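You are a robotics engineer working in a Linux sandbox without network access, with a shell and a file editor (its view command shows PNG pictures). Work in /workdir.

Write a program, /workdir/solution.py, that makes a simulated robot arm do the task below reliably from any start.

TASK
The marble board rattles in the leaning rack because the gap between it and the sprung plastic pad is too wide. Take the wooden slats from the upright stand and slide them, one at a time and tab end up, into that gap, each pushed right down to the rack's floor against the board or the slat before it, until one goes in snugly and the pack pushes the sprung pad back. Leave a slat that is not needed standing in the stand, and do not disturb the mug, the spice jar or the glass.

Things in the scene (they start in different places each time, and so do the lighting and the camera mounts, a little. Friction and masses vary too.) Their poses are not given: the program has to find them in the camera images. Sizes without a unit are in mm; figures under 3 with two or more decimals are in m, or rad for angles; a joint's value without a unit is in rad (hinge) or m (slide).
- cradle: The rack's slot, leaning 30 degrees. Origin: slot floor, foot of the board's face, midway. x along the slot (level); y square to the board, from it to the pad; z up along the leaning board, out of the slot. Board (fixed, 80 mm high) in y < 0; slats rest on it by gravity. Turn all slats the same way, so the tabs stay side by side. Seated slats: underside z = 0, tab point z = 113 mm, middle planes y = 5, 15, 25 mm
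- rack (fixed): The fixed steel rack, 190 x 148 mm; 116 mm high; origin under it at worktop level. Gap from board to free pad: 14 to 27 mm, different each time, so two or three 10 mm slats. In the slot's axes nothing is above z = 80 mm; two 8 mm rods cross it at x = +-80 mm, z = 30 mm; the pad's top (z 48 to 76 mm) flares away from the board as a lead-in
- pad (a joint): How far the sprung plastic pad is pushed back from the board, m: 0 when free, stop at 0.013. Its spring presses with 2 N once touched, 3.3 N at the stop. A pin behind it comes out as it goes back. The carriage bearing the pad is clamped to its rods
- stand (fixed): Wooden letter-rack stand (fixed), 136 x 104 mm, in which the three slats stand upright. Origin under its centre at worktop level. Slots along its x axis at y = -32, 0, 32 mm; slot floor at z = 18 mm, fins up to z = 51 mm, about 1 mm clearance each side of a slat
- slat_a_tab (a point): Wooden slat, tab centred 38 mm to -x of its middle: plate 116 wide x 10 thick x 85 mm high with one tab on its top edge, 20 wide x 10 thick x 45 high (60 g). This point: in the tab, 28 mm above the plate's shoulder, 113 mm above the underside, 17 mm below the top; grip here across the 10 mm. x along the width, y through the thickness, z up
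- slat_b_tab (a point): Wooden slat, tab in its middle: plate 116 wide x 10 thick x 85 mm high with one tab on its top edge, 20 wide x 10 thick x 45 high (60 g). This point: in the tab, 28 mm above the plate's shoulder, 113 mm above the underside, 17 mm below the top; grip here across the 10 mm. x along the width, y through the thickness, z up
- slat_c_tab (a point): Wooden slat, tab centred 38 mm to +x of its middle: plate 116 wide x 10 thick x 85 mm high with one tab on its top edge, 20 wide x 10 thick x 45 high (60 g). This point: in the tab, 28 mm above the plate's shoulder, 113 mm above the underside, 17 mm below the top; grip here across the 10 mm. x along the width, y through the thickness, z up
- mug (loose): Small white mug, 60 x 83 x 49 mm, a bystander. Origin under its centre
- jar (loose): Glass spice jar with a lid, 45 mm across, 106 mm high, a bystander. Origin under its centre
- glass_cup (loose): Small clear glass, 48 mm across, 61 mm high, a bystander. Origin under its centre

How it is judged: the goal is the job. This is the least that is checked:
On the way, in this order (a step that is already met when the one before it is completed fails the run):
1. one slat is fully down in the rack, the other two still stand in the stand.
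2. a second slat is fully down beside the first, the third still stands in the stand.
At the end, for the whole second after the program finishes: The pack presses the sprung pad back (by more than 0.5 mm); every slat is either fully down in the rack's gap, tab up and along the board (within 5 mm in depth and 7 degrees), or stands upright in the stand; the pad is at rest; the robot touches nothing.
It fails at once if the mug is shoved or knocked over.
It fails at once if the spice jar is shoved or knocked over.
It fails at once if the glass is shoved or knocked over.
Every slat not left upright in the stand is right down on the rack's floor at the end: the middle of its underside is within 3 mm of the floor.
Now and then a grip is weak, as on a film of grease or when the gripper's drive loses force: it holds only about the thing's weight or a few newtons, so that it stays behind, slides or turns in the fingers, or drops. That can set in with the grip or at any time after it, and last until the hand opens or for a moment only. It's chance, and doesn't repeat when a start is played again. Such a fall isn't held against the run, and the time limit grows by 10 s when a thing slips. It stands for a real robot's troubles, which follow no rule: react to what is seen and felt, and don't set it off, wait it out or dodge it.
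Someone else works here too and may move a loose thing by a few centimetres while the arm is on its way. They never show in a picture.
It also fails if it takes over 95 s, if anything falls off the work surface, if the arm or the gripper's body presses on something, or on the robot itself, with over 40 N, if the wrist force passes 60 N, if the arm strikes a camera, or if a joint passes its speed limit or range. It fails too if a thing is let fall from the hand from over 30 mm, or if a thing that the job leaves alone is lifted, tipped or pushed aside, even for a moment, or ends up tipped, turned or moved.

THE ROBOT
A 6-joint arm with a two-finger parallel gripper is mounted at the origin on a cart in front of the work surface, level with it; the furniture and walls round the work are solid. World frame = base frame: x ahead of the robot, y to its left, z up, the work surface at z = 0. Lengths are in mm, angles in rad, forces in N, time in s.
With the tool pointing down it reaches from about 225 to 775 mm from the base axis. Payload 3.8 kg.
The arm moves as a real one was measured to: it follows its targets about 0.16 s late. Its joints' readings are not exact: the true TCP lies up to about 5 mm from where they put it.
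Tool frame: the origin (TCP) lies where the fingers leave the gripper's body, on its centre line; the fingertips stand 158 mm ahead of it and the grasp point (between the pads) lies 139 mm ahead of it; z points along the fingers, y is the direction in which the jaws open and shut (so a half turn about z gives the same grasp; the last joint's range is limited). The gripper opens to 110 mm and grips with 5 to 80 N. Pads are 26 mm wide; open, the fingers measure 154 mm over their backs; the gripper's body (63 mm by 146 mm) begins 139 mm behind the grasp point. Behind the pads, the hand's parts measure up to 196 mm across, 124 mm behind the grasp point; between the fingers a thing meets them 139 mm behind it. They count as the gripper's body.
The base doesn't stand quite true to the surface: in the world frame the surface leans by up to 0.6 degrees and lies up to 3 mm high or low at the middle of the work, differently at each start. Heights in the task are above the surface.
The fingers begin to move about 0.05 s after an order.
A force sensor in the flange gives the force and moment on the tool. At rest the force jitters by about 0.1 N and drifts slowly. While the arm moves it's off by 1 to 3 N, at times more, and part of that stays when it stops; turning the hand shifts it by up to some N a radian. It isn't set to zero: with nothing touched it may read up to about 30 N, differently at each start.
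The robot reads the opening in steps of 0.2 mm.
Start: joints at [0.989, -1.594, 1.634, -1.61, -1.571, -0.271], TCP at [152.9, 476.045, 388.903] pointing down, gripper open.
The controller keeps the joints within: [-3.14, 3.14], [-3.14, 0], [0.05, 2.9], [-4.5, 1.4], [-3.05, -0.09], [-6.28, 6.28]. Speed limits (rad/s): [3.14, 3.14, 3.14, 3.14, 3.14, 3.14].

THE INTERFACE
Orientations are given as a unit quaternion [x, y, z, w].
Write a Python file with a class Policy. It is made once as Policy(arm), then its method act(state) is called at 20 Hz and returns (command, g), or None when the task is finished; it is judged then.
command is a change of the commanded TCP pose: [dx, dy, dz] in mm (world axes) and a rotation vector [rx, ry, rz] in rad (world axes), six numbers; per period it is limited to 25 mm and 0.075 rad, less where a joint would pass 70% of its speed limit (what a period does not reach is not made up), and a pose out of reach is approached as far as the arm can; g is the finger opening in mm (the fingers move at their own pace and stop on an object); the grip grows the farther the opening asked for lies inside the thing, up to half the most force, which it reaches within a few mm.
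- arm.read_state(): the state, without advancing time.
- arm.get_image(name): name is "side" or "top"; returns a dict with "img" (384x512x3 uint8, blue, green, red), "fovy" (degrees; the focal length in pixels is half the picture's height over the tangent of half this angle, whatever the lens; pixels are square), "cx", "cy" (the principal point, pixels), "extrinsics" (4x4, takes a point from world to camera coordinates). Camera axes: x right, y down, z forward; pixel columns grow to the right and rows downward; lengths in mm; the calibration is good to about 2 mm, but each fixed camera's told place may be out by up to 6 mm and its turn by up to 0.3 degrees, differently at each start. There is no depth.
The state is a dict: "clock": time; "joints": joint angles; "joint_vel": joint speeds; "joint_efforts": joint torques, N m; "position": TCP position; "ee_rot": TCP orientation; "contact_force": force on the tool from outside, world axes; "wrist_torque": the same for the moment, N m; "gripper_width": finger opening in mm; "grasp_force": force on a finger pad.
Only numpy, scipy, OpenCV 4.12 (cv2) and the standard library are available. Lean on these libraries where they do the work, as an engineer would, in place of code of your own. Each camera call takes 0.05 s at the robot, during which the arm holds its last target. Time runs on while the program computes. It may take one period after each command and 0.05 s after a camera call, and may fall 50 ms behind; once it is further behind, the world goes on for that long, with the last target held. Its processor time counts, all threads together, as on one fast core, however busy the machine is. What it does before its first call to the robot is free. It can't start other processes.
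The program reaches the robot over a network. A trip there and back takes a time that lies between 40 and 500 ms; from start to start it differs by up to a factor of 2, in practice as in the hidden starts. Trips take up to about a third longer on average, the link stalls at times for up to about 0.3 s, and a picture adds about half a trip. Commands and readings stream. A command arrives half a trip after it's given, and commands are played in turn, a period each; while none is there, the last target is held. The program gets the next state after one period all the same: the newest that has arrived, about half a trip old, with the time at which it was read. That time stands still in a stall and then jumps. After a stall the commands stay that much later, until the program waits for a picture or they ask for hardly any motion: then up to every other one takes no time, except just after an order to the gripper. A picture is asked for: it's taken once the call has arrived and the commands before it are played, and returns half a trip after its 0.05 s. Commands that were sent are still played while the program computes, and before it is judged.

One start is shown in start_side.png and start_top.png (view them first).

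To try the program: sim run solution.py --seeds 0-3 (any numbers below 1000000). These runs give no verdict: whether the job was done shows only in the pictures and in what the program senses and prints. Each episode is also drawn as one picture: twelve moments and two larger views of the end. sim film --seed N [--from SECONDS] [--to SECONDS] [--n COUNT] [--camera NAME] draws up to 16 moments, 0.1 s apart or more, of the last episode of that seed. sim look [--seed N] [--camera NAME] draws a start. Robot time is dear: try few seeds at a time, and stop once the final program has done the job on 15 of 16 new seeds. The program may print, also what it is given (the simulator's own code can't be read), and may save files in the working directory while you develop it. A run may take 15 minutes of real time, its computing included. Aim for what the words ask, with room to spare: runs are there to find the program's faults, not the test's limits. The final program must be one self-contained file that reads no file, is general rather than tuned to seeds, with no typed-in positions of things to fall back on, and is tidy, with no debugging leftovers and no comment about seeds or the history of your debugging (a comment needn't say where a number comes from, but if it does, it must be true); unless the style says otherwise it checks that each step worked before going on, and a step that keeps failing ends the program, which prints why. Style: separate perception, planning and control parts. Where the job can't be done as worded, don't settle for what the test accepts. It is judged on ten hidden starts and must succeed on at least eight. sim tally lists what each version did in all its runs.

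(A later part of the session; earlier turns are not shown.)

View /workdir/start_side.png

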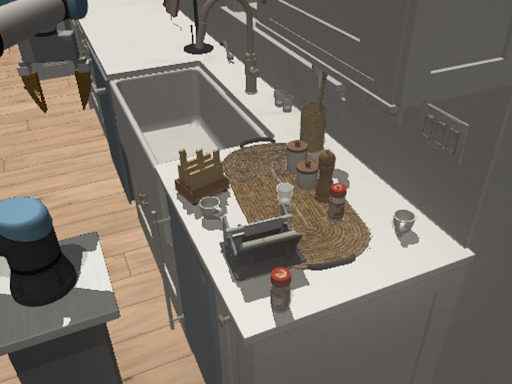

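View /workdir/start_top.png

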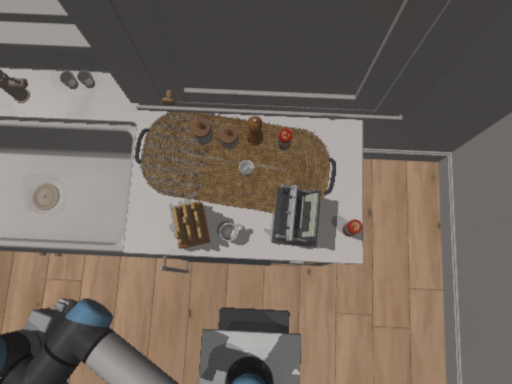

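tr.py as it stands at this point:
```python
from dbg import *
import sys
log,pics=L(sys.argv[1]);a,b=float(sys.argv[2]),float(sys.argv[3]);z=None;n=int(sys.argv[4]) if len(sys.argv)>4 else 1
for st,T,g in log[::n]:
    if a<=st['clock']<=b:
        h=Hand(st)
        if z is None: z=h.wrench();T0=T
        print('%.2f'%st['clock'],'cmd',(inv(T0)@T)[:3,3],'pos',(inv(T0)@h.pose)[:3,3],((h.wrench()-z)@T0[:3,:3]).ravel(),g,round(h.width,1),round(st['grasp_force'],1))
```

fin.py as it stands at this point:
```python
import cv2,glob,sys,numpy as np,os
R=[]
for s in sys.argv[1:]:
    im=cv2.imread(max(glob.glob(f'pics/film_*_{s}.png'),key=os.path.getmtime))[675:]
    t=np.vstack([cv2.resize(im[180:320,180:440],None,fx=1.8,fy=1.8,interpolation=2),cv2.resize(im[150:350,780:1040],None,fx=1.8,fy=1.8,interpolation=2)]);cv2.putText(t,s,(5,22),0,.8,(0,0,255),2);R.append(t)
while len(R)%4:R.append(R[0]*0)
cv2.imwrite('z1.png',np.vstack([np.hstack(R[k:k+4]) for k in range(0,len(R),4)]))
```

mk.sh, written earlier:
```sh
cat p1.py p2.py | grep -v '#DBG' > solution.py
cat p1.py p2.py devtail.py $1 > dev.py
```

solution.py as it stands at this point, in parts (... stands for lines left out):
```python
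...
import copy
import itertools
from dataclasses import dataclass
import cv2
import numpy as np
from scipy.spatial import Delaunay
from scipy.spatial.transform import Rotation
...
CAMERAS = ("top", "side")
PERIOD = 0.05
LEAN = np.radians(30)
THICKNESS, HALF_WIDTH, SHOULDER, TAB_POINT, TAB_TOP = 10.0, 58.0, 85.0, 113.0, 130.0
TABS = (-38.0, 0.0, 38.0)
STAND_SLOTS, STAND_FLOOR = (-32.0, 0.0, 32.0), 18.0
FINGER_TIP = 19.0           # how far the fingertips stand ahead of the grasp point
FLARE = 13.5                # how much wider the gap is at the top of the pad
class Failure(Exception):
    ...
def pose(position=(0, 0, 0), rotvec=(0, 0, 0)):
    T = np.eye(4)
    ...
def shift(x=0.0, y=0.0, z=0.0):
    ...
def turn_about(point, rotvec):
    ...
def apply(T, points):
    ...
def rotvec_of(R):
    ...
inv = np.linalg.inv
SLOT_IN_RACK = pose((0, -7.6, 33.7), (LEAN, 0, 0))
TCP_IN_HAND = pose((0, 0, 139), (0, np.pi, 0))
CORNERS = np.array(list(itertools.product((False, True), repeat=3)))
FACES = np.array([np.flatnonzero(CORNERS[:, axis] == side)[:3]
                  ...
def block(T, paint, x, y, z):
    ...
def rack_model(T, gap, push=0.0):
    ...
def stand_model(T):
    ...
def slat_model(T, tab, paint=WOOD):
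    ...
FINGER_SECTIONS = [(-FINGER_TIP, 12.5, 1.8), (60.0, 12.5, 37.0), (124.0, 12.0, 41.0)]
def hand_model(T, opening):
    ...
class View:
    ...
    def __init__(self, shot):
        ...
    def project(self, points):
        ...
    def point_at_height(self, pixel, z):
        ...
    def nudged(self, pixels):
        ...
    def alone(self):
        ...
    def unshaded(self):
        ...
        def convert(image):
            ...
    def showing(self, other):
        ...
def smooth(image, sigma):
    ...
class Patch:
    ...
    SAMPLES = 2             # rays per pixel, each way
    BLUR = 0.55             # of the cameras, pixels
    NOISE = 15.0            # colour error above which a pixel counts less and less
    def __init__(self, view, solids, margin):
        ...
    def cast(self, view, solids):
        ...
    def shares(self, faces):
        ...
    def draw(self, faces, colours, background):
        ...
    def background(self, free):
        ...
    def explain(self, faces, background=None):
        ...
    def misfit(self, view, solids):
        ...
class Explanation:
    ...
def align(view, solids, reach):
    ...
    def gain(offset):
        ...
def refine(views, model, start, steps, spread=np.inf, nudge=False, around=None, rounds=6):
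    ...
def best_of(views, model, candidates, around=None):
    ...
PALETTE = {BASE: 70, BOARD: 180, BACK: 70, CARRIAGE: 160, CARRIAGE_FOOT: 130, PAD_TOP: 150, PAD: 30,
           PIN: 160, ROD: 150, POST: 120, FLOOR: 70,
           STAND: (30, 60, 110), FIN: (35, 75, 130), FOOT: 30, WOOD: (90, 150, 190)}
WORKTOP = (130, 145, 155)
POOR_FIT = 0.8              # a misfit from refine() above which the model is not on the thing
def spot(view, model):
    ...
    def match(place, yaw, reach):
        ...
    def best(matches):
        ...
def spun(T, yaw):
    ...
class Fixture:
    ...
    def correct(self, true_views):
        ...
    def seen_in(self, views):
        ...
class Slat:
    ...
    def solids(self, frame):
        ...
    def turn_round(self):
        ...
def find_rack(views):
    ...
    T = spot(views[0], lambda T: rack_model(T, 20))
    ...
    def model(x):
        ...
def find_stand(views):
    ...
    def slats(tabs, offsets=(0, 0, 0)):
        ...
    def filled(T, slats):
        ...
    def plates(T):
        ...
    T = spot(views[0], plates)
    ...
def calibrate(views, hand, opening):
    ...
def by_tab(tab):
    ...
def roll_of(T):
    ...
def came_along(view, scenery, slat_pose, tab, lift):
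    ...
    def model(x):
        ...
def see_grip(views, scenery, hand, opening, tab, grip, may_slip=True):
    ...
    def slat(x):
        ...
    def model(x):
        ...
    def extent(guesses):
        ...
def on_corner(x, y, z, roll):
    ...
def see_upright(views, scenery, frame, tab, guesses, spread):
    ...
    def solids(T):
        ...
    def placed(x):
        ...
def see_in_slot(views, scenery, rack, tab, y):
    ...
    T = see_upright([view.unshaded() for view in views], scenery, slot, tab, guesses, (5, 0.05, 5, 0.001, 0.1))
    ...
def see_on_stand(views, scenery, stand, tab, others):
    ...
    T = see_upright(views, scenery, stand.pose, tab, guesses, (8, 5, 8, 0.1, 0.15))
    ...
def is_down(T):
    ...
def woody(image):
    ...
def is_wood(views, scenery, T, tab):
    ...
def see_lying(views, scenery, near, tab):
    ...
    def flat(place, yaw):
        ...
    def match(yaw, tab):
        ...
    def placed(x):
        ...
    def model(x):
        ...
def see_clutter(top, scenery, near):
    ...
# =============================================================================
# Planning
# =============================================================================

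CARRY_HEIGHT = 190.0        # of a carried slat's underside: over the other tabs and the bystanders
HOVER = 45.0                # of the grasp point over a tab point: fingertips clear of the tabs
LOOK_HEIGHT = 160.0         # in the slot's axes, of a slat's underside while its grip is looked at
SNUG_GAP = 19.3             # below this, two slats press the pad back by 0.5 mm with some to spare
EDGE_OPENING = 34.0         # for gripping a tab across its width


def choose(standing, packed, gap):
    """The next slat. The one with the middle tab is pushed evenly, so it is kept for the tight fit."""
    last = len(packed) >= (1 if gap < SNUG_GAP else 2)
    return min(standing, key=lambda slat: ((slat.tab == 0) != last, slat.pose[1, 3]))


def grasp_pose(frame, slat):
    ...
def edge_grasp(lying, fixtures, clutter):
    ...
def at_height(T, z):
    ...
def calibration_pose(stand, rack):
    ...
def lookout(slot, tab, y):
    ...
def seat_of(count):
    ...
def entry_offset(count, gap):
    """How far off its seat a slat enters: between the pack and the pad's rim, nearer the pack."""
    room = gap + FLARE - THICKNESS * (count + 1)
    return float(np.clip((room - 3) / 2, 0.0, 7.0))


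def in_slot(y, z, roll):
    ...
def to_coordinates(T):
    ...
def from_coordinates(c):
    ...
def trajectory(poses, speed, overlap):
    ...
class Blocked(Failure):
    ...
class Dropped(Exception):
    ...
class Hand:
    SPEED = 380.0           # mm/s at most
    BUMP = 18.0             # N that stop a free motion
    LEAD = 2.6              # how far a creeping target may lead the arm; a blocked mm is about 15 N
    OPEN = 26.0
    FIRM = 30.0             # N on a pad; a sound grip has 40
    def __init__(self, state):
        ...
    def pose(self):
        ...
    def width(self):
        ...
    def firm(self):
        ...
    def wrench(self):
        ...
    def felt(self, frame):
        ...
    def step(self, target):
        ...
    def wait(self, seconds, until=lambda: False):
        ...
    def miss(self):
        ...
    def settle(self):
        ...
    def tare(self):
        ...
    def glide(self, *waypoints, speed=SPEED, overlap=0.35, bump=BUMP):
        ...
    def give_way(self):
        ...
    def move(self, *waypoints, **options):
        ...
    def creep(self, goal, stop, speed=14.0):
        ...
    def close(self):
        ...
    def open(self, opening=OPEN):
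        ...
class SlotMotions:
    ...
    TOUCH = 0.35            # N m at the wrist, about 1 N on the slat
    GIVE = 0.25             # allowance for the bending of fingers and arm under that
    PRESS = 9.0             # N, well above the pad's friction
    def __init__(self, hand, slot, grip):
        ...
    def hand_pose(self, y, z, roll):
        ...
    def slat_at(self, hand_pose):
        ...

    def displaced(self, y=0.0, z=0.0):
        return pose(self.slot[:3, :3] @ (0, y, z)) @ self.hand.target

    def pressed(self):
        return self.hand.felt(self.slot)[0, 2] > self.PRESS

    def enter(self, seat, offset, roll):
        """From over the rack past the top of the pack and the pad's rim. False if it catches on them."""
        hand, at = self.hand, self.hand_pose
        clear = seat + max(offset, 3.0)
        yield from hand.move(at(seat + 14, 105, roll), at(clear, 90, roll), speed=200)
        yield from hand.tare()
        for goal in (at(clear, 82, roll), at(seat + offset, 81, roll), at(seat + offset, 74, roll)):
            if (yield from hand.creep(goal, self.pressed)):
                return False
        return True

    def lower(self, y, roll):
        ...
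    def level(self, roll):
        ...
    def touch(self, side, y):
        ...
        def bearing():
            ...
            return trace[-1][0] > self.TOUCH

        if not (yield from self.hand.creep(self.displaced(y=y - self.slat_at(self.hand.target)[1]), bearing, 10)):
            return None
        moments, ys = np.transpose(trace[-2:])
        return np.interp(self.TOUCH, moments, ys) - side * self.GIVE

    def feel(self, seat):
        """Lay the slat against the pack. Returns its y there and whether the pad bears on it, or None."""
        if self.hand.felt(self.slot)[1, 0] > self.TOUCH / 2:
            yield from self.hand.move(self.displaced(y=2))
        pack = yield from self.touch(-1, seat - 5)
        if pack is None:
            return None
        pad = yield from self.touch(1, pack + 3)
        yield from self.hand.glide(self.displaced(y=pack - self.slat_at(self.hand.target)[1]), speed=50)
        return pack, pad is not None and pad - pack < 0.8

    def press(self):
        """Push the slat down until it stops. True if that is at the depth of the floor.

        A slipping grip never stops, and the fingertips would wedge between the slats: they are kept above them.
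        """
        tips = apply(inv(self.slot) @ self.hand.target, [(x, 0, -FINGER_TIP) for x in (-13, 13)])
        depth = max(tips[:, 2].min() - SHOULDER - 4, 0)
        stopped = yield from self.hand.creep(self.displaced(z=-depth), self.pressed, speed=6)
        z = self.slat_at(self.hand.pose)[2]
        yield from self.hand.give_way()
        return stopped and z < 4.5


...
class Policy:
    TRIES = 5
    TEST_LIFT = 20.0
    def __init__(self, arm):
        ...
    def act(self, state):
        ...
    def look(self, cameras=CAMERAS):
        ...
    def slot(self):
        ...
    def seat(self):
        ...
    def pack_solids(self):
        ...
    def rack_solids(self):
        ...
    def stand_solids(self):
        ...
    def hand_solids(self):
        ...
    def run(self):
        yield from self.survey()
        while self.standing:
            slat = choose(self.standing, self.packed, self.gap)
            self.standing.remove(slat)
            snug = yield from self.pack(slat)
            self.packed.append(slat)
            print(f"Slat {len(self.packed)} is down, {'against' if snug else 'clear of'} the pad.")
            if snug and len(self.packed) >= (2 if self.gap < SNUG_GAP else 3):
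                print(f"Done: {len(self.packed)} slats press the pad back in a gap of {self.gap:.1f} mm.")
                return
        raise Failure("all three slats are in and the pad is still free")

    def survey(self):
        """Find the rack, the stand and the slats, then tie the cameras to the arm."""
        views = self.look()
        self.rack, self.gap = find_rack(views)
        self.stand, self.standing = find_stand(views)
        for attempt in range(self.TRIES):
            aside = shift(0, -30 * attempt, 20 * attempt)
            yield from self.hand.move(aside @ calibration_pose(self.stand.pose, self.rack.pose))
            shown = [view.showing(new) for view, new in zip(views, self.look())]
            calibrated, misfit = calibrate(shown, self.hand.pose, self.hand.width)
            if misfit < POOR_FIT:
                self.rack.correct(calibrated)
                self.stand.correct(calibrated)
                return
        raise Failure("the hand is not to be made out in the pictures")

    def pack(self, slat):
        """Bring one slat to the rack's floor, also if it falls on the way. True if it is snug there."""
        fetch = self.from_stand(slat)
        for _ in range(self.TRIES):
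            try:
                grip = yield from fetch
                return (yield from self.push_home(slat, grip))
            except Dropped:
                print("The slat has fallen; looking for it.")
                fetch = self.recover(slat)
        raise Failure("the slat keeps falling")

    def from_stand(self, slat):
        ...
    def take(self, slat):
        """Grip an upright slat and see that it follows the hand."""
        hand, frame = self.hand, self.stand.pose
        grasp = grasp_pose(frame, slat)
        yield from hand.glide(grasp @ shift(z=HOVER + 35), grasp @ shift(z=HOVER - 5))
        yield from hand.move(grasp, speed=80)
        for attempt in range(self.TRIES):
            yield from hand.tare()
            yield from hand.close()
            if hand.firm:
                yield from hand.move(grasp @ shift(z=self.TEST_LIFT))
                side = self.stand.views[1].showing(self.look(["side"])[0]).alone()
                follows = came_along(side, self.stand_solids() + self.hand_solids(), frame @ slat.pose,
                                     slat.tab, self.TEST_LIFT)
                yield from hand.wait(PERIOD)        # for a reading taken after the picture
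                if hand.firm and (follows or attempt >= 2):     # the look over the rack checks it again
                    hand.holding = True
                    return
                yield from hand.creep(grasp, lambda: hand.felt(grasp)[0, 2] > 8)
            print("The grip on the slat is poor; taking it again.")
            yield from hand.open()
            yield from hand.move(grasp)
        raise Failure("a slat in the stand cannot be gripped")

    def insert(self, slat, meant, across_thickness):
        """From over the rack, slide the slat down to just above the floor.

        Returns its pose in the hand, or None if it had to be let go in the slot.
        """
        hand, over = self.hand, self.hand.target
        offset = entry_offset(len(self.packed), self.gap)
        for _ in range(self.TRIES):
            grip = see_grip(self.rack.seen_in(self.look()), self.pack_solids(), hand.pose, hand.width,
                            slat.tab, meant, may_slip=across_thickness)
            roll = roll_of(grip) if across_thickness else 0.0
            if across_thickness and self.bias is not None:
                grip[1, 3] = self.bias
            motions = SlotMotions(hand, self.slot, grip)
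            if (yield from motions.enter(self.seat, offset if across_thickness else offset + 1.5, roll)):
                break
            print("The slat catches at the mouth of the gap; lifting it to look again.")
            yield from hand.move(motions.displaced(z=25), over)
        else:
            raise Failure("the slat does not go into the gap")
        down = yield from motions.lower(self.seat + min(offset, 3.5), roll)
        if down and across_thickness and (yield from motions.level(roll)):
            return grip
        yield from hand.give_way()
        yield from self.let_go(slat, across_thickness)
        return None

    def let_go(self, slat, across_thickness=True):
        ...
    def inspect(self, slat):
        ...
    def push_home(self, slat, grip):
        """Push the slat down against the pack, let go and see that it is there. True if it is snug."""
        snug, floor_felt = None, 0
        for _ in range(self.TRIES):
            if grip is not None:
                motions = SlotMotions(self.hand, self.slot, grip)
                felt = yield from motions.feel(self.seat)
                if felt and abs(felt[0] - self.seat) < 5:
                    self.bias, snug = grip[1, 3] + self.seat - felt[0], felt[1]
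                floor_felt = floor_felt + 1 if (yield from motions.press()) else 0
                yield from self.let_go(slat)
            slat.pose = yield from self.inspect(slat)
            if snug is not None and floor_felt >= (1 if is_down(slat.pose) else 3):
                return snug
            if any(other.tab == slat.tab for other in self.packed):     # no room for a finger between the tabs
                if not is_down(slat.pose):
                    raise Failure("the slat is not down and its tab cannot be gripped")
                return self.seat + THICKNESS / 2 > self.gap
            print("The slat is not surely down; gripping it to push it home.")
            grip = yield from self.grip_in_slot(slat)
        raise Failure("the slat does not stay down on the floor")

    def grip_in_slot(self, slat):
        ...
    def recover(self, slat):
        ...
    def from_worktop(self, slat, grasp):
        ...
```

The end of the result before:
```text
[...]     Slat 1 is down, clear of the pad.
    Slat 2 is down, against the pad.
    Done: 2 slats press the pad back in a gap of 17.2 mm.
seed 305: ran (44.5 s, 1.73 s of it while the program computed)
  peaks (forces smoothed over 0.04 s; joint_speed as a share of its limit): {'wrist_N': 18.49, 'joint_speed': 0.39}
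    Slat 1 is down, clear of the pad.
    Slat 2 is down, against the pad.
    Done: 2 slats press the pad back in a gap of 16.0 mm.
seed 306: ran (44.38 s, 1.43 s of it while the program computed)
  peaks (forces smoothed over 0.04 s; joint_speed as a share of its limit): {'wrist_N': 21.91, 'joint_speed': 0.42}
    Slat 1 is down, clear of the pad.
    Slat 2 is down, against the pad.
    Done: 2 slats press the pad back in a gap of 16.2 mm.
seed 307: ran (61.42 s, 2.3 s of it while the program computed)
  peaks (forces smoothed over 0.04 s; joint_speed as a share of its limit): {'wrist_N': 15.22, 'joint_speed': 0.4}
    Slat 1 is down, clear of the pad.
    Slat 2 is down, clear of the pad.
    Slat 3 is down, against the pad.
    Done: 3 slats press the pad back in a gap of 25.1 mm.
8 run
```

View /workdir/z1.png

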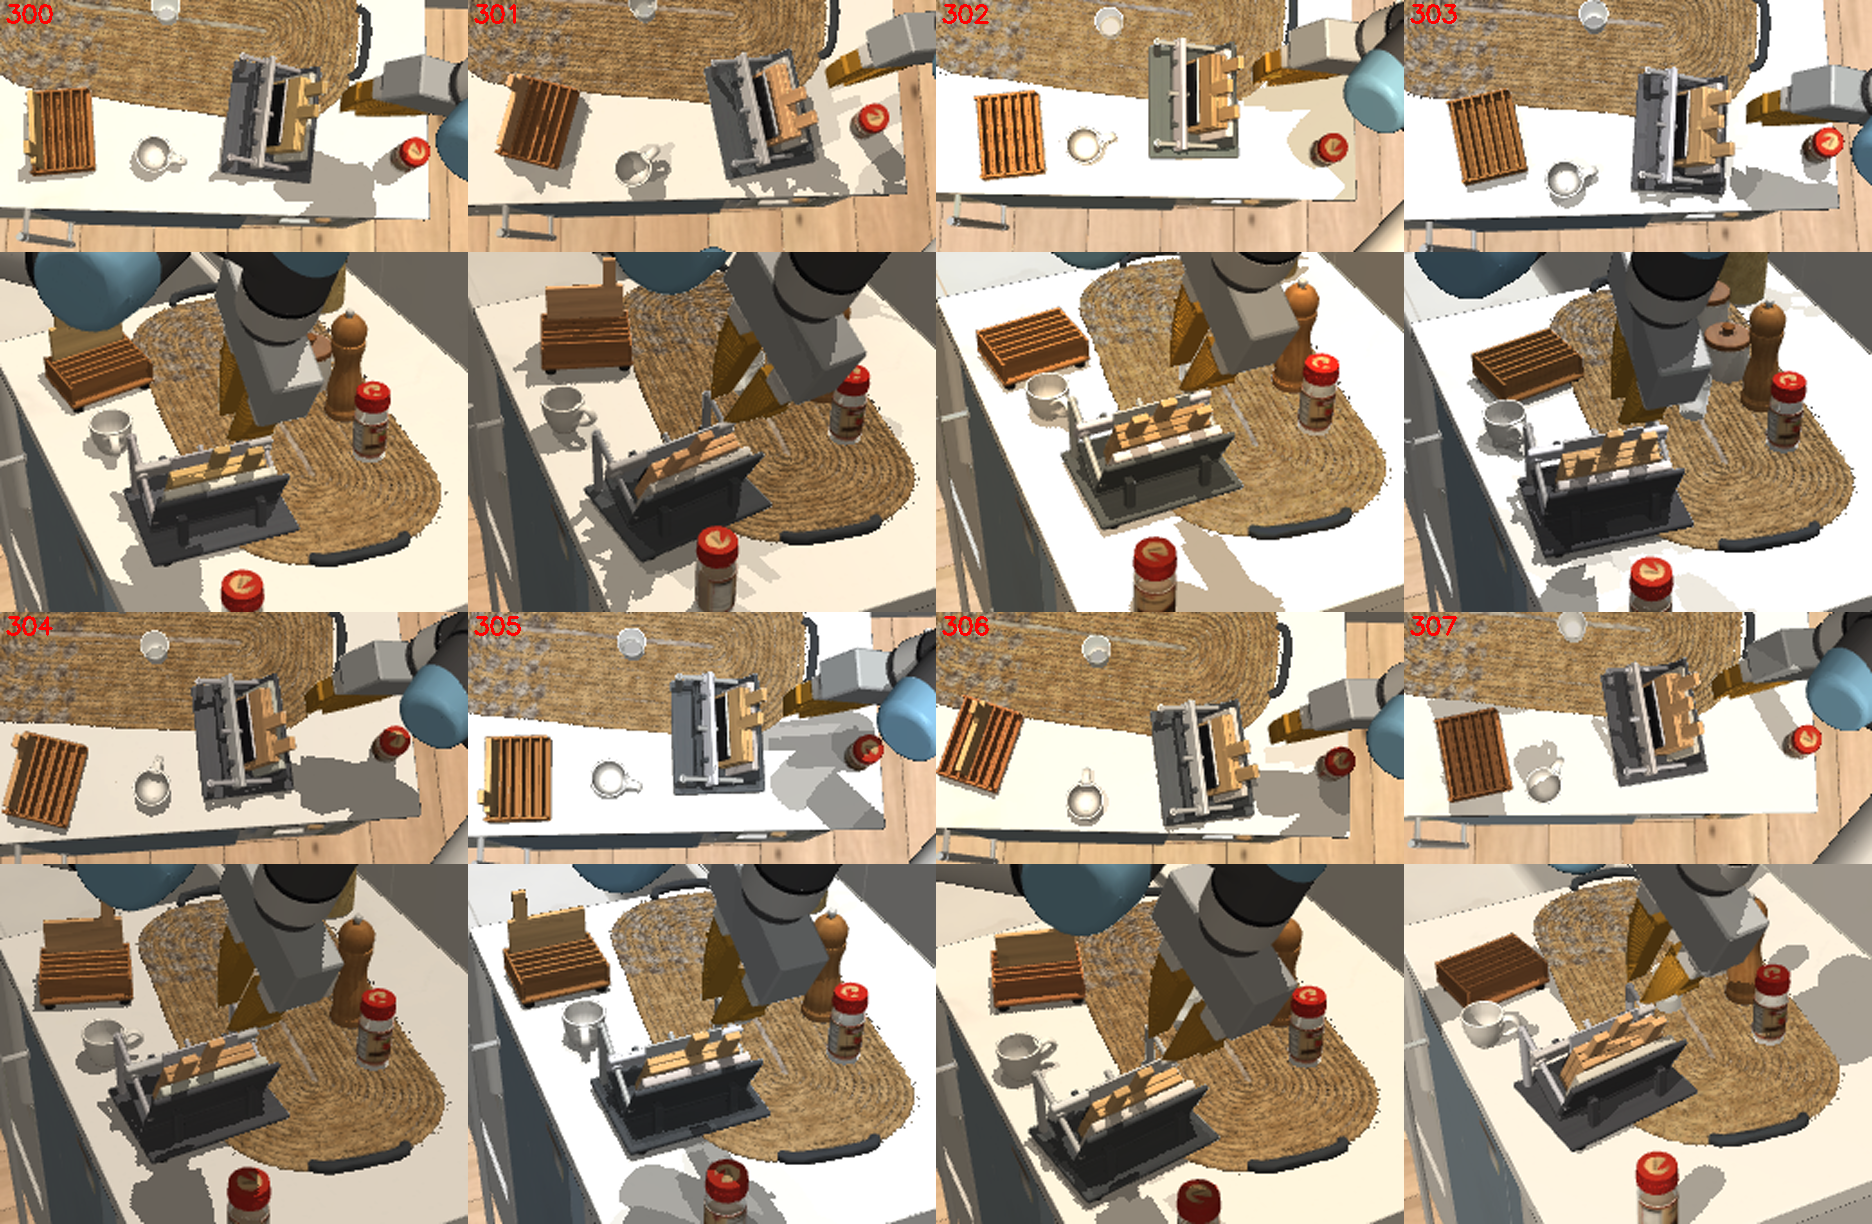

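```bash
cd /workdir; sim run dev.py --seeds 302 | grep -v -e printed -e drawn | tee o.txt; id=$(grep ' id ' o.txt | awk '{print $3}'); t=$(grep felt o.txt | tail -1 | awk '{print $1}'); python3 tr.py $id $(python3 -c "print($t-1.8,$t)") 1
```

```text
seed 302: ran (65.64 s, 2.21 s of it while the program computed)
  peaks (forces smoothed over 0.04 s; joint_speed as a share of its limit): {'wrist_N': 22.81, 'joint_speed': 0.41}
      0.0 id 317100
      4.2 gap 25.67 cal 0.26 rack [539.89 -86.88  -4.38] stand [476.59 212.87  -4.73]
      8.2 along 0.05 -0.03
     11.3 held [ 0.69  0.55 -2.87  1.78 -0.42] 0.17 0.25
     19.1 felt 7.11 None 40.0
     20.3 press True -0.2 [-2.47  1.18 11.73] 40.0
     22.0 upright [-1.31  5.02  2.38] [-0.05 -0.11  0.  ]
     22.0 Slat 1 is down, clear of the pad.
     27.3 along 0.86 0.17
     29.7 grip 8.3 25.86
     29.7 The grip on the slat is poor; taking it again.
     31.6 along 0.79 0.17
     34.8 held [ 1.08  0.52 -1.65 -0.04  0.64] 1.11 0.21
     43.2 felt 16.24 None 40.01
     43.8 press True 3.91 [-2.39 -0.12 12.58] 40.01
     45.5 upright [ 0.59 14.99  0.7 ] [-0.02 -0.58  0.  ]
     45.5 Slat 2 is down, clear of the pad.
     50.5 along 1.06 -0.02
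     53.3 held [ 1.16  0.5  -1.84  0.19 -0.24] -0.42 0.26
     61.4 felt 23.13 0.17 40.01
     62.3 press True 1.37 [-3.48  1.28  9.45] 40.01
     63.8 upright [ 0.86 24.99  1.93] [ 0.   -0.56  0.  ]
     63.8 Slat 3 is down, against the pad.
     63.8 Done: 3 slats press the pad back in a gap of 25.7 mm.
1 run
59.62 cmd [ 0. -0. -0.] pos [-0.03 -0.44  2.3 ] [0. 0. 0. 0. 0. 0.] 0.0 7.7 40.0
59.67 cmd [ 0. -0. -0.] pos [-0.03 -0.44  1.87] [ 0.32 -0.23  0.16  0.   -0.01  0.  ] 0.0 7.7 40.0
59.72 cmd [ 0. -0. -0.] pos [-0.04 -0.44  1.43] [-0.31 -0.16  0.55  0.   -0.01 -0.  ] 0.0 7.7 40.0
59.76 cmd [ 0.  -0.5  0. ] pos [-0.04 -0.44  1.06] [-0.1  -0.21 -0.33 -0.   -0.    0.01] 0.0 7.7 40.0
59.82 cmd [ 0. -1.  0.] pos [-0.04 -0.42  0.64] [-0.06  0.15 -0.28 -0.   -0.01  0.01] 0.0 7.7 40.0
59.87 cmd [ 0.  -1.5  0. ] pos [-0.05 -0.43  0.39] [-0.17 -0.18 -0.36  0.01 -0.01 -0.  ] 0.0 7.7 40.0
59.92 cmd [ 0. -2. -0.] pos [-0.04 -0.45  0.26] [-0.46 -0.15 -0.29  0.02 -0.01  0.01] 0.0 7.7 40.0
59.97 cmd [ 0.  -2.5  0. ] pos [-0.05 -0.66  0.22] [-0.62  0.48 -0.33  0.02 -0.    0.01] 0.0 7.7 40.0
60.02 cmd [ 0. -3. -0.] pos [-0.04 -0.94  0.18] [-1.2   0.67 -0.55  0.03 -0.    0.01] 0.0 7.7 40.0
60.05 cmd [ 0.  -3.5 -0. ] pos [-0.04 -1.17  0.15] [-1.17  0.45 -0.59  0.03  0.    0.01] 0.0 7.7 40.0
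60.12 cmd [ 0. -4.  0.] pos [-0.04 -1.74  0.13] [-0.78  0.57 -0.96  0.05  0.02  0.01] 0.0 7.7 40.0
60.17 cmd [ 0.  -4.5 -0. ] pos [-0.04 -2.2   0.12] [-0.76  0.89 -1.45  0.06  0.03  0.01] 0.0 7.7 40.0
60.20 cmd [ 0. -5.  0.] pos [-0.05 -2.51  0.11] [-0.81  1.31 -0.61  0.18  0.03  0.02] 0.0 7.7 40.0
60.26 cmd [ 0.  -5.5 -0. ] pos [-0.05 -3.03  0.09] [-0.78  1.47 -0.1   0.37  0.06  0.01] 0.0 7.7 40.0
60.32 cmd [ 0. -6. -0.] pos [-0.04 -3.54  0.08] [-0.57  2.07 -0.68  0.59  0.07  0.02] 0.0 7.7 40.0
60.36 cmd [ 0.  -6.5  0. ] pos [-0.04 -3.91  0.07] [-0.32  2.74 -0.42  0.78  0.09  0.02] 0.0 7.7 40.0
60.42 cmd [ 0. -7.  0.] pos [-0.04 -4.41  0.05] [ 0.05  3.42 -0.44  1.    0.1   0.02] 0.0 7.7 40.0
60.46 cmd [ 0.   -7.37 -0.  ] pos [-0.03 -4.77  0.05] [-0.07  3.59 -0.4   1.19  0.12  0.02] 0.0 7.7 40.0
60.51 cmd [ 0.  -7.8 -0. ] pos [-0.03 -5.2   0.01] [-0.09  3.93  0.46  1.42  0.13  0.01] 0.0 7.7 40.0
60.57 cmd [ 0.  -7.3 -0. ] pos [ 0.   -5.42 -0.02] [-1.24  9.19  1.9   3.17  0.36  0.01] 0.0 7.7 40.0
60.62 cmd [ 0.  -6.8  0. ] pos [ 0.03 -5.57 -0.04] [-1.61 11.59  2.28  4.01  0.44  0.02] 0.0 7.7 40.0
60.67 cmd [ 0.  -6.3 -0. ] pos [ 0.06 -5.79 -0.06] [-1.3  13.77  2.7   4.67  0.49  0.02] 0.0 7.7 40.0
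60.71 cmd [ 0.  -5.8 -0. ] pos [ 0.08 -5.93 -0.07] [-1.98 14.86  2.83  5.1   0.5   0.02] 0.0 7.7 40.0
60.75 cmd [ 0.  -5.3  0. ] pos [ 0.11 -5.97 -0.08] [-1.69 15.33  3.1   5.22  0.52  0.02] 0.0 7.7 40.0
60.82 cmd [ 0.  -4.8  0. ] pos [ 0.14 -5.83 -0.1 ] [-1.52 13.56  2.07  4.64  0.34 -0.  ] 0.0 7.7 40.0
60.86 cmd [ 0.  -4.3 -0. ] pos [ 0.13 -5.74 -0.1 ] [-0.53 12.25  1.05  4.11  0.18  0.03] 0.0 7.7 40.0
60.92 cmd [ 0.  -3.8 -0. ] pos [ 0.13 -5.52 -0.08] [-0.23 10.26  0.29  3.35  0.03  0.03] 0.0 7.7 40.0
60.97 cmd [ 0.  -3.3  0. ] pos [ 0.11 -5.31 -0.1 ] [ 0.47  7.87 -1.64  2.46 -0.15  0.02] 0.0 7.7 40.0
61.01 cmd [ 0.  -2.8 -0. ] pos [ 0.07 -5.14 -0.12] [ 0.17  4.57 -1.41  1.62 -0.12  0.03] 0.0 7.7 40.0
61.07 cmd [ 0.   -2.35  0.  ] pos [-0.   -4.95 -0.09] [ 0.3   3.36 -1.57  0.96 -0.11  0.01] 0.0 7.7 40.0
61.11 cmd [ 0.   -2.06 -0.  ] pos [-0.01 -4.66 -0.08] [-0.04  2.99 -2.29  0.83 -0.11  0.02] 0.0 7.7 40.0
61.17 cmd [ 0.   -2.78  0.  ] pos [-0.03 -4.18 -0.06] [ 0.22  2.06 -1.53  0.62 -0.1   0.02] 0.0 7.7 40.0
61.22 cmd [ 0.   -4.23  0.  ] pos [-0.04 -3.75 -0.06] [-0.03  1.81 -1.78  0.42 -0.1   0.02] 0.0 7.7 40.0
61.26 cmd [ 0.   -4.96  0.  ] pos [-0.04 -3.41 -0.03] [ 0.08  1.06 -1.24  0.27 -0.1   0.03] 0.0 7.7 40.0
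61.31 cmd [ 0.   -4.96  0.  ] pos [-0.04 -3.08 -0.  ] [ 0.11  0.93 -1.5   0.16 -0.08  0.02] 0.0 7.7 40.0
61.37 cmd [ 0.   -4.96 -0.3 ] pos [-0.05 -3.08  0.02] [ 0.24  2.23 -1.47  0.48 -0.04  0.01] 0.0 7.7 40.0
```

```bash
cd /workdir; python3 - <<'E'
s=open('p2.py').read()
def rep(a,b):
    global s
    assert s.count(a)==1,a
    s=s.replace(a,b)
rep("SNUG_GAP = 19.3             # below this, two slats press the pad back by 0.5 mm with some to spare","LEAST_PUSH = 0.7            # of the pad, for a pack to count as snug: 0.5 mm and some to spare")
rep('''def choose(standing, packed, gap):''','''def fills(count, gap):
    """Whether that many slats should press the pad back."""
    return THICKNESS * count - gap > LEAST_PUSH


def choose(standing, packed, gap):''')
rep("last = len(packed) >= (1 if gap < SNUG_GAP else 2)","last = fills(len(packed) + 1, gap)")
rep("np.clip((room - 3) / 2, 0.0, 7.0)","np.clip((room - 5) / 2, -1.0, 7.0)")
rep('''    def enter(self, seat, offset, roll):
        """From over the rack past the top of the pack and the pad's rim. False if it catches on them."""
        hand, at = self.hand, self.hand_pose
        clear = seat + max(offset, 3.0)
''','''    def enter(self, seat, offset, roll, berth):
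        """From over the rack past the top of the pack, then the pad's rim. False if it catches on them.

        `berth` is extra room given to each of the two in its turn.
        """
        hand, at = self.hand, self.hand_pose
        clear, offset = seat + max(offset, 3.5) + berth, offset - berth
''')
rep('''        for _ in range(self.TRIES):
            grip = see_grip(''','''        for attempt in range(self.TRIES):
            grip = see_grip(''')
rep("motions.enter(self.seat, offset if across_thickness else offset + 1.5, roll)","motions.enter(self.seat, offset, roll, berth=attempt)")
rep('''        offset = entry_offset(len(self.packed), self.gap)
''','''        offset = entry_offset(len(self.packed), self.gap) + (0 if across_thickness else 2)
''')
a=s.index("    def feel(self");b=s.index("    def press(self")
s=s[:a]+'''    def feel(self, seat, for_pad):
        """Lay the slat against the pack, having felt for the pad behind it if asked.

        Returns its y there and whether the pad was met; None if the touch cannot be trusted.
        """
        if self.hand.felt(self.slot)[1, 0] > self.TOUCH / 2:
            yield from self.hand.move(self.displaced(y=2))
        pack = yield from self.touch(-1, seat - 5)
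        if pack is None:
            return None
        pad = (yield from self.touch(1, pack + 4)) if for_pad else None
        firm = self.hand.firm
        yield from self.hand.glide(self.displaced(y=pack - self.slat_at(self.hand.target)[1]), speed=50)
        print("felt", pack, pad and pad - pack, self.hand.state["grasp_force"]) #DBG
        return (pack, pad is not None) if firm and abs(pack - seat) < 5 else None

'''+s[b:]
rep('''        snug, floor_felt = None, 0
''','''        tight = fills(len(self.packed) + 1, self.gap)
        snug, floor_felt = None, 0
''')
rep('''motions.feel(self.seat)
                if felt and abs(felt[0] - self.seat) < 5:''','''motions.feel(self.seat, for_pad=tight)
                if felt:''')
rep("return self.seat + THICKNESS / 2 > self.gap","return tight")
rep('''            print(f"Slat {len(self.packed)} is down, {'against' if snug else 'clear of'} the pad.")
            if snug and len(self.packed) >= (2 if self.gap < SNUG_GAP else 3):''','''            print(f"Slat {len(self.packed)} is down.")
            if snug:''')
rep("all three slats are in and the pad is still free","all three slats are in, but the pad was not felt behind them")
open('p2.py','w').write(s)
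E
sh mk.sh; awk 'length>120' solution.py; grep -c SNUG_GAP solution.py; md5sum solution.py; sim run solution.py --seeds 400-407 | grep -v -e printed -e drawn -e 'is down\.$'; python3 fin.py 400 401 402 403 404 405 406 407
```

View /workdir/z1.png

```text
0
1b287c2e81dd1ef0b09a361818bb9c41  solution.py
seed 400: ran (41.82 s, 1.93 s of it while the program computed)
  peaks (forces smoothed over 0.04 s; joint_speed as a share of its limit): {'wrist_N': 18.69, 'joint_speed': 0.41}
    Done: 2 slats press the pad back in a gap of 14.5 mm.
seed 401: ran (41.65 s, 1.48 s of it while the program computed)
  peaks (forces smoothed over 0.04 s; joint_speed as a share of its limit): {'wrist_N': 16.58, 'joint_speed': 0.42}
    Done: 2 slats press the pad back in a gap of 14.7 mm.
seed 402: ran (58.53 s, 1.59 s of it while the program computed)
  peaks (forces smoothed over 0.04 s; joint_speed as a share of its limit): {'wrist_N': 21.92, 'joint_speed': 0.4}
    Done: 3 slats press the pad back in a gap of 22.0 mm.
seed 403: ran (51.22 s, 1.48 s of it while the program computed)
  peaks (forces smoothed over 0.04 s; joint_speed as a share of its limit): {'wrist_N': 23.21, 'joint_speed': 0.4}
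    The slat is not surely down; gripping it to push it home.
    Done: 2 slats press the pad back in a gap of 17.6 mm.
seed 404: ran (54.71 s, 2.07 s of it while the program computed)
  peaks (forces smoothed over 0.04 s; joint_speed as a share of its limit): {'wrist_N': 28.07, 'joint_speed': 0.41}
    The grip on the slat is poor; taking it again.
    The grip on the slat is poor; taking it again.
    The grip on the slat is poor; taking it again.
    Done: 2 slats press the pad back in a gap of 19.1 mm.
seed 405: ran (43.23 s, 1.5 s of it while the program computed)
  peaks (forces smoothed over 0.04 s; joint_speed as a share of its limit): {'wrist_N': 17.15, 'joint_speed': 0.41}
    Done: 2 slats press the pad back in a gap of 14.3 mm.
seed 406: ran (60.03 s, 1.74 s of it while the program computed)
  peaks (forces smoothed over 0.04 s; joint_speed as a share of its limit): {'wrist_N': 17.22, 'joint_speed': 0.4}
    Done: 3 slats press the pad back in a gap of 25.3 mm.
seed 407: ran (62.33 s, 1.9 s of it while the program computed)
  peaks (forces smoothed over 0.04 s; joint_speed as a share of its limit): {'wrist_N': 22.11, 'joint_speed': 0.38}
    Done: 3 slats press the pad back in a gap of 25.4 mm.
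8 run
```

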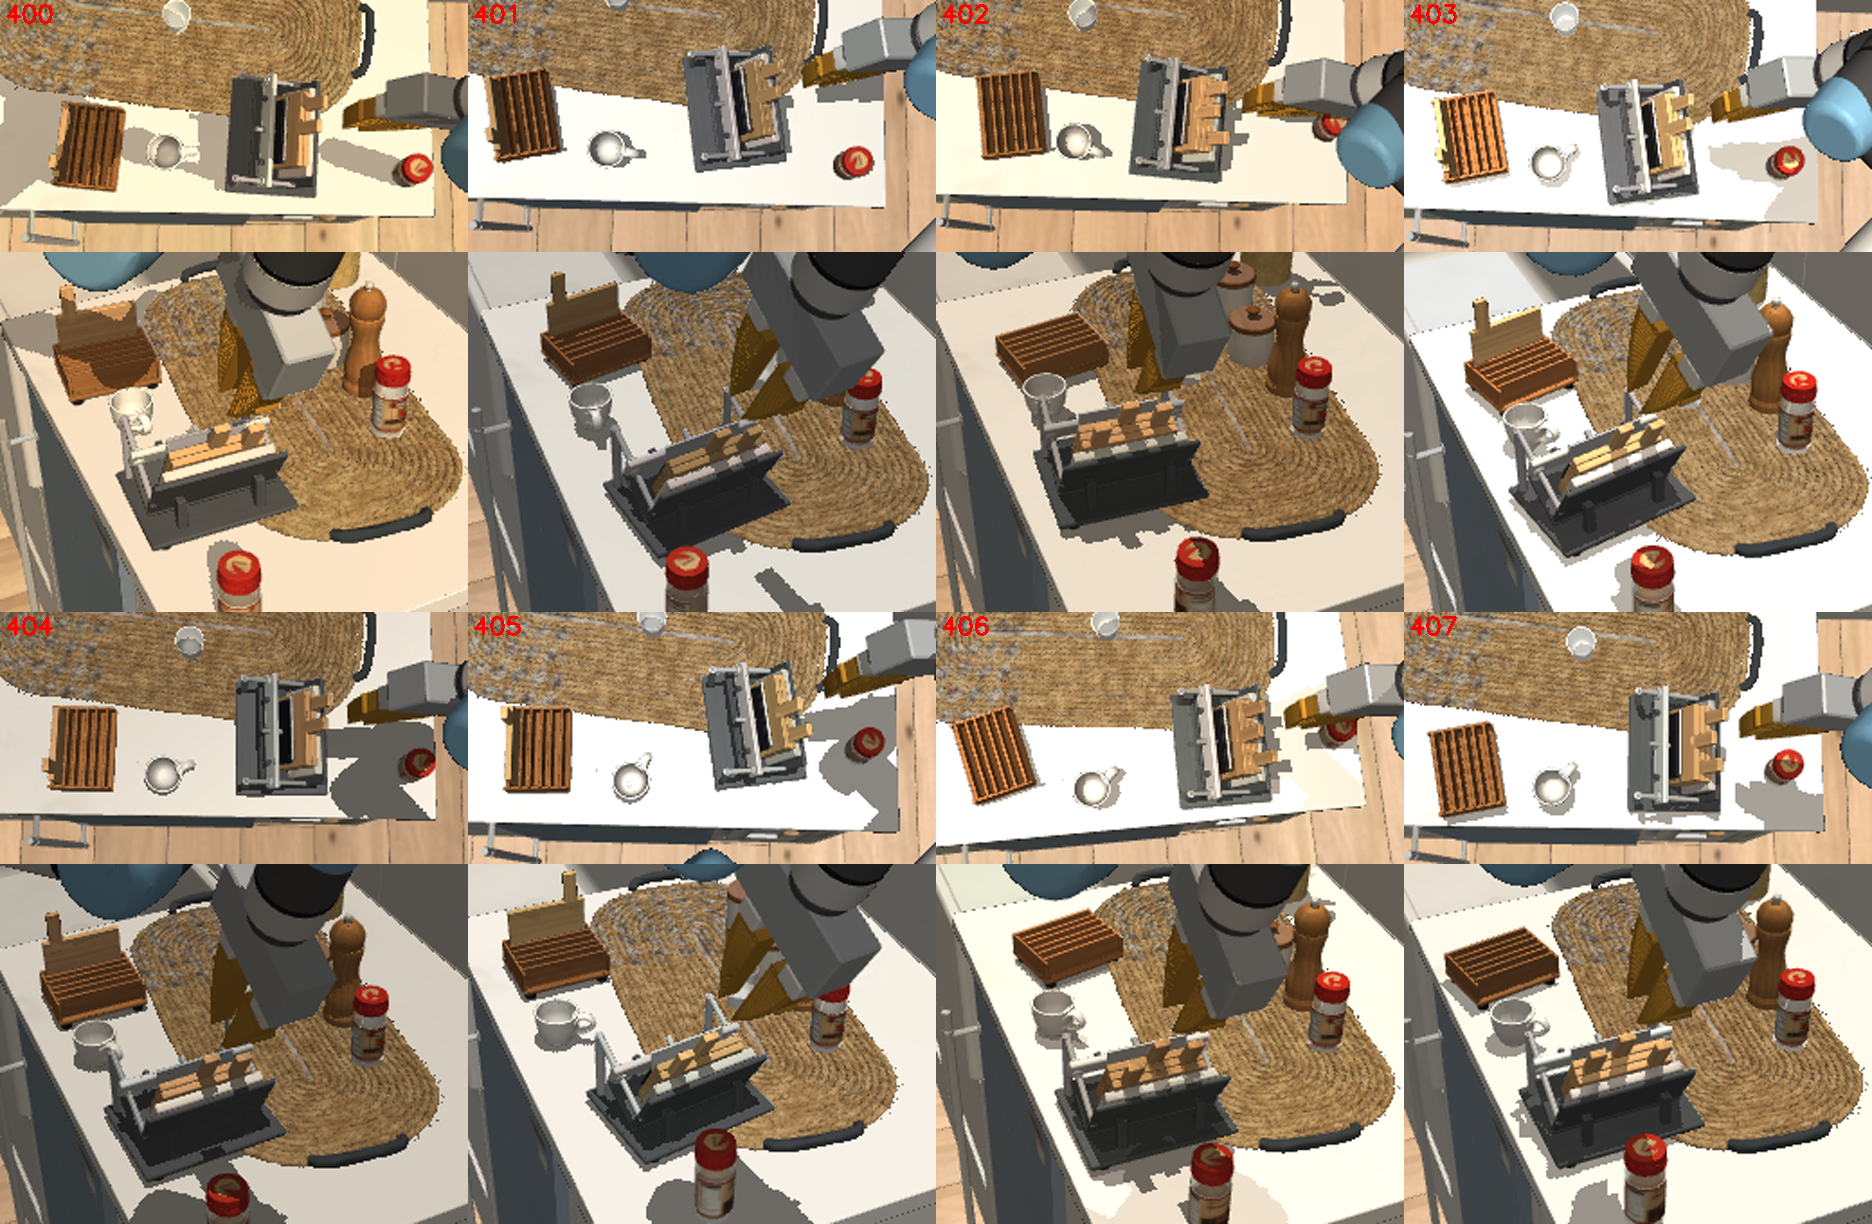

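```bash
cd /workdir; md5sum solution.py; sim run solution.py --seeds 408-415 | grep -v -e printed -e drawn -e 'is down\.$'; python3 fin.py 408 409 410 411 412 413 414 415; sim tally solution.py | tail -12
```

View /workdir/z1.png

```text
1b287c2e81dd1ef0b09a361818bb9c41  solution.py
seed 408: ran (59.89 s, 2.0 s of it while the program computed)
  peaks (forces smoothed over 0.04 s; joint_speed as a share of its limit): {'wrist_N': 18.6, 'joint_speed': 0.4}
    Done: 3 slats press the pad back in a gap of 26.5 mm.
seed 409: ran (68.42 s, 1.84 s of it while the program computed)
  peaks (forces smoothed over 0.04 s; joint_speed as a share of its limit): {'wrist_N': 23.05, 'joint_speed': 0.36}
    The grip on the slat is poor; taking it again.
    Done: 3 slats press the pad back in a gap of 24.3 mm.
seed 410: ran (63.39 s, 1.84 s of it while the program computed)
  peaks (forces smoothed over 0.04 s; joint_speed as a share of its limit): {'wrist_N': 23.54, 'joint_speed': 0.41}
    Done: 3 slats press the pad back in a gap of 25.5 mm.
seed 411: ran (62.6 s, 1.71 s of it while the program computed)
  peaks (forces smoothed over 0.04 s; joint_speed as a share of its limit): {'wrist_N': 15.83, 'joint_speed': 0.39}
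    The grip on the slat is poor; taking it again.
    Done: 3 slats press the pad back in a gap of 22.1 mm.
seed 412: ran (61.38 s, 1.6 s of it while the program computed)
  peaks (forces smoothed over 0.04 s; joint_speed as a share of its limit): {'wrist_N': 18.0, 'joint_speed': 0.42}
    Done: 3 slats press the pad back in a gap of 23.7 mm.
seed 413: ran (52.98 s, 1.4 s of it while the program computed)
  peaks (forces smoothed over 0.04 s; joint_speed as a share of its limit): {'wrist_N': 22.75, 'joint_speed': 0.43}
    The grip on the slat is poor; taking it again.
    The grip on the slat is poor; taking it again.
    Done: 2 slats press the pad back in a gap of 14.7 mm.
seed 414: ran (43.38 s, 1.48 s of it while the program computed)
  peaks (forces smoothed over 0.04 s; joint_speed as a share of its limit): {'wrist_N': 20.37, 'joint_speed': 0.42}
    Done: 2 slats press the pad back in a gap of 17.8 mm.
seed 415: ran (43.11 s, 1.63 s of it while the program computed)
  peaks (forces smoothed over 0.04 s; joint_speed as a share of its limit): {'wrist_N': 20.88, 'joint_speed': 0.42}
    Done: 2 slats press the pad back in a gap of 16.8 mm.
8 run
version 9, dev.py: 2 runs, on seeds 5,15; peak wrist force 24 N, highest fall 150 mm, largest shift of a thing to be left alone 5 mm
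version 10, dev.py: 2 runs, on seeds 3,5; peak wrist force 22 N, highest fall 1 mm, largest shift of a thing to be left alone 9 mm
version 11, dev.py: 3 runs, on seeds 0-1,9; peak wrist force 25 N, highest fall 23 mm, largest shift of a thing to be left alone 0 mm
version 12, solution.py: 10 runs, on seeds 100-109; peak wrist force 24 N, highest fall 0 mm, largest shift of a thing to be left alone 0 mm
version 13, solution.py: 8 runs, on seeds 200-207; peak wrist force 50 N, highest fall 0 mm, largest shift of a thing to be left alone 0 mm
version 14, dev.py: 2 runs, on seeds 206-207; peak wrist force 17 N, highest fall 0 mm, largest shift of a thing to be left alone 0 mm
version 15, dev.py: 1 runs, on seeds 207; peak wrist force 17 N, highest fall 0 mm, largest shift of a thing to be left alone 0 mm
version 16, dev.py: 2 runs, on seeds 5,206; peak wrist force 57 N, highest fall 0 mm, largest shift of a thing to be left alone 0 mm
version 17, dev.py: 1 runs, on seeds 5; peak wrist force 19 N, highest fall 0 mm, largest shift of a thing to be left alone 0 mm
version 18, solution.py: 8 runs, on seeds 300-307; peak wrist force 22 N, highest fall 0 mm, largest shift of a thing to be left alone 0 mm
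version 19, dev.py: 1 runs, on seeds 302; peak wrist force 23 N, highest fall 0 mm, largest shift of a thing to be left alone 0 mm
version 20, solution.py as it stands: 16 runs, on seeds 400-415; peak wrist force 28 N, highest fall 0 mm, largest shift of a thing to be left alone 0 mm
```

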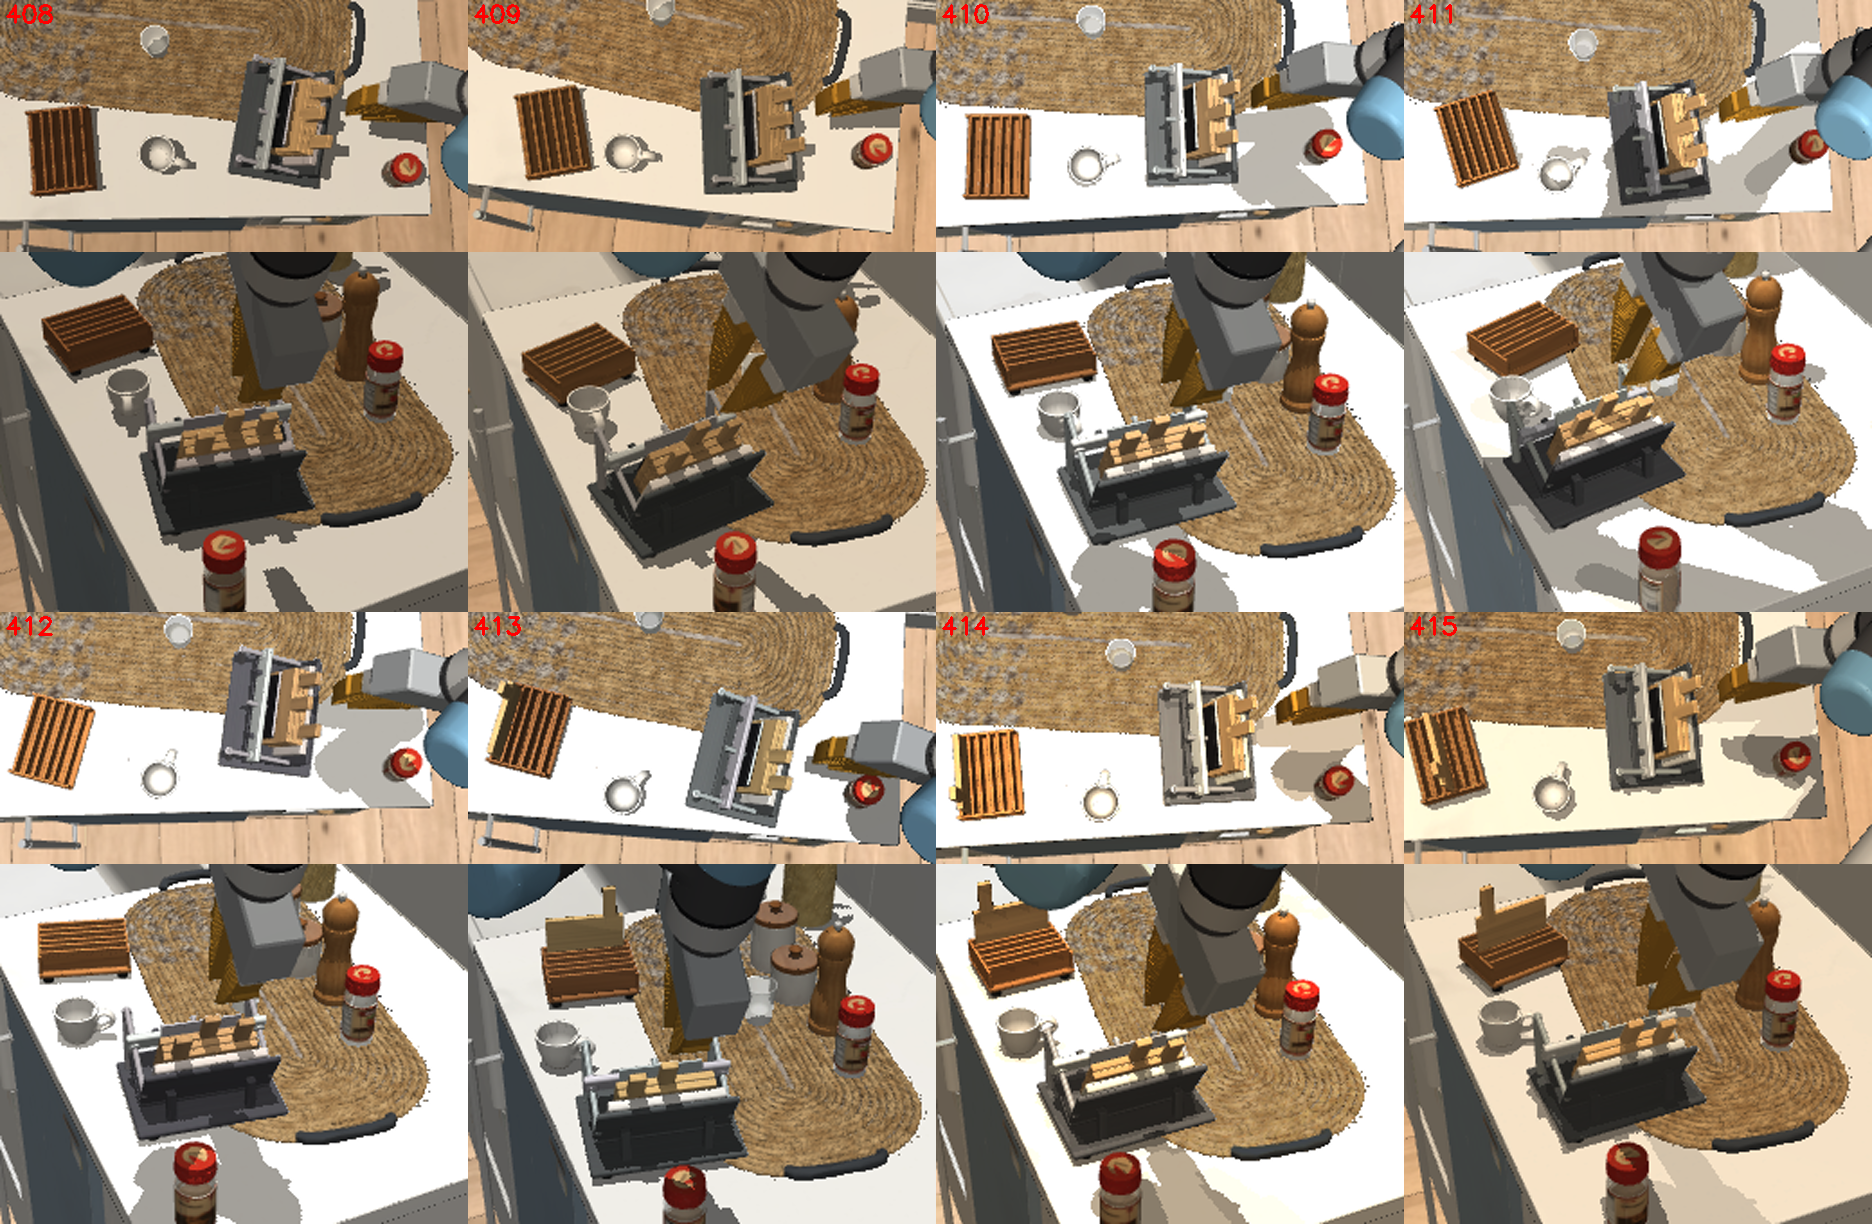

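```bash
cd /workdir; sim tally | head -9; grep -n -i -E 'dbg|seed|pickle|inject|todo' solution.py; grep -n '^import\|^from' solution.py; md5sum solution.py; mkdir -p dev_scratch; for f in *.py *.pkl *.sh *.txt z*.png t_*.png rack.png stand.png data drops; do [ "$f" != solution.py ] && mv $f dev_scratch/; done; rm -rf __pycache__; ls
```

```text
versions 1-8: 36 runs
version 9, dev.py: 2 runs, on seeds 5,15; peak wrist force 24 N, highest fall 150 mm, largest shift of a thing to be left alone 5 mm
version 10, dev.py: 2 runs, on seeds 3,5; peak wrist force 22 N, highest fall 1 mm, largest shift of a thing to be left alone 9 mm
version 11, dev.py: 3 runs, on seeds 0-1,9; peak wrist force 25 N, highest fall 23 mm, largest shift of a thing to be left alone 0 mm
version 12, solution.py: 10 runs, on seeds 100-109; peak wrist force 24 N, highest fall 0 mm, largest shift of a thing to be left alone 0 mm
version 13, solution.py: 8 runs, on seeds 200-207; peak wrist force 50 N, highest fall 0 mm, largest shift of a thing to be left alone 0 mm
version 14, dev.py: 2 runs, on seeds 206-207; peak wrist force 17 N, highest fall 0 mm, largest shift of a thing to be left alone 0 mm
version 15, dev.py: 1 runs, on seeds 207; peak wrist force 17 N, highest fall 0 mm, largest shift of a thing to be left alone 0 mm
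version 16, dev.py: 2 runs, on seeds 5,206; peak wrist force 57 N, highest fall 0 mm, largest shift of a thing to be left alone 0 mm
11:import copy
12:import itertools
13:from dataclasses import dataclass
15:import cv2
16:import numpy as np
17:from scipy.spatial import Delaunay
18:from scipy.spatial.transform import Rotation
1b287c2e81dd1ef0b09a361818bb9c41  solution.py
dev_scratch
pics
solution.py
start_side.png
start_top.png
```

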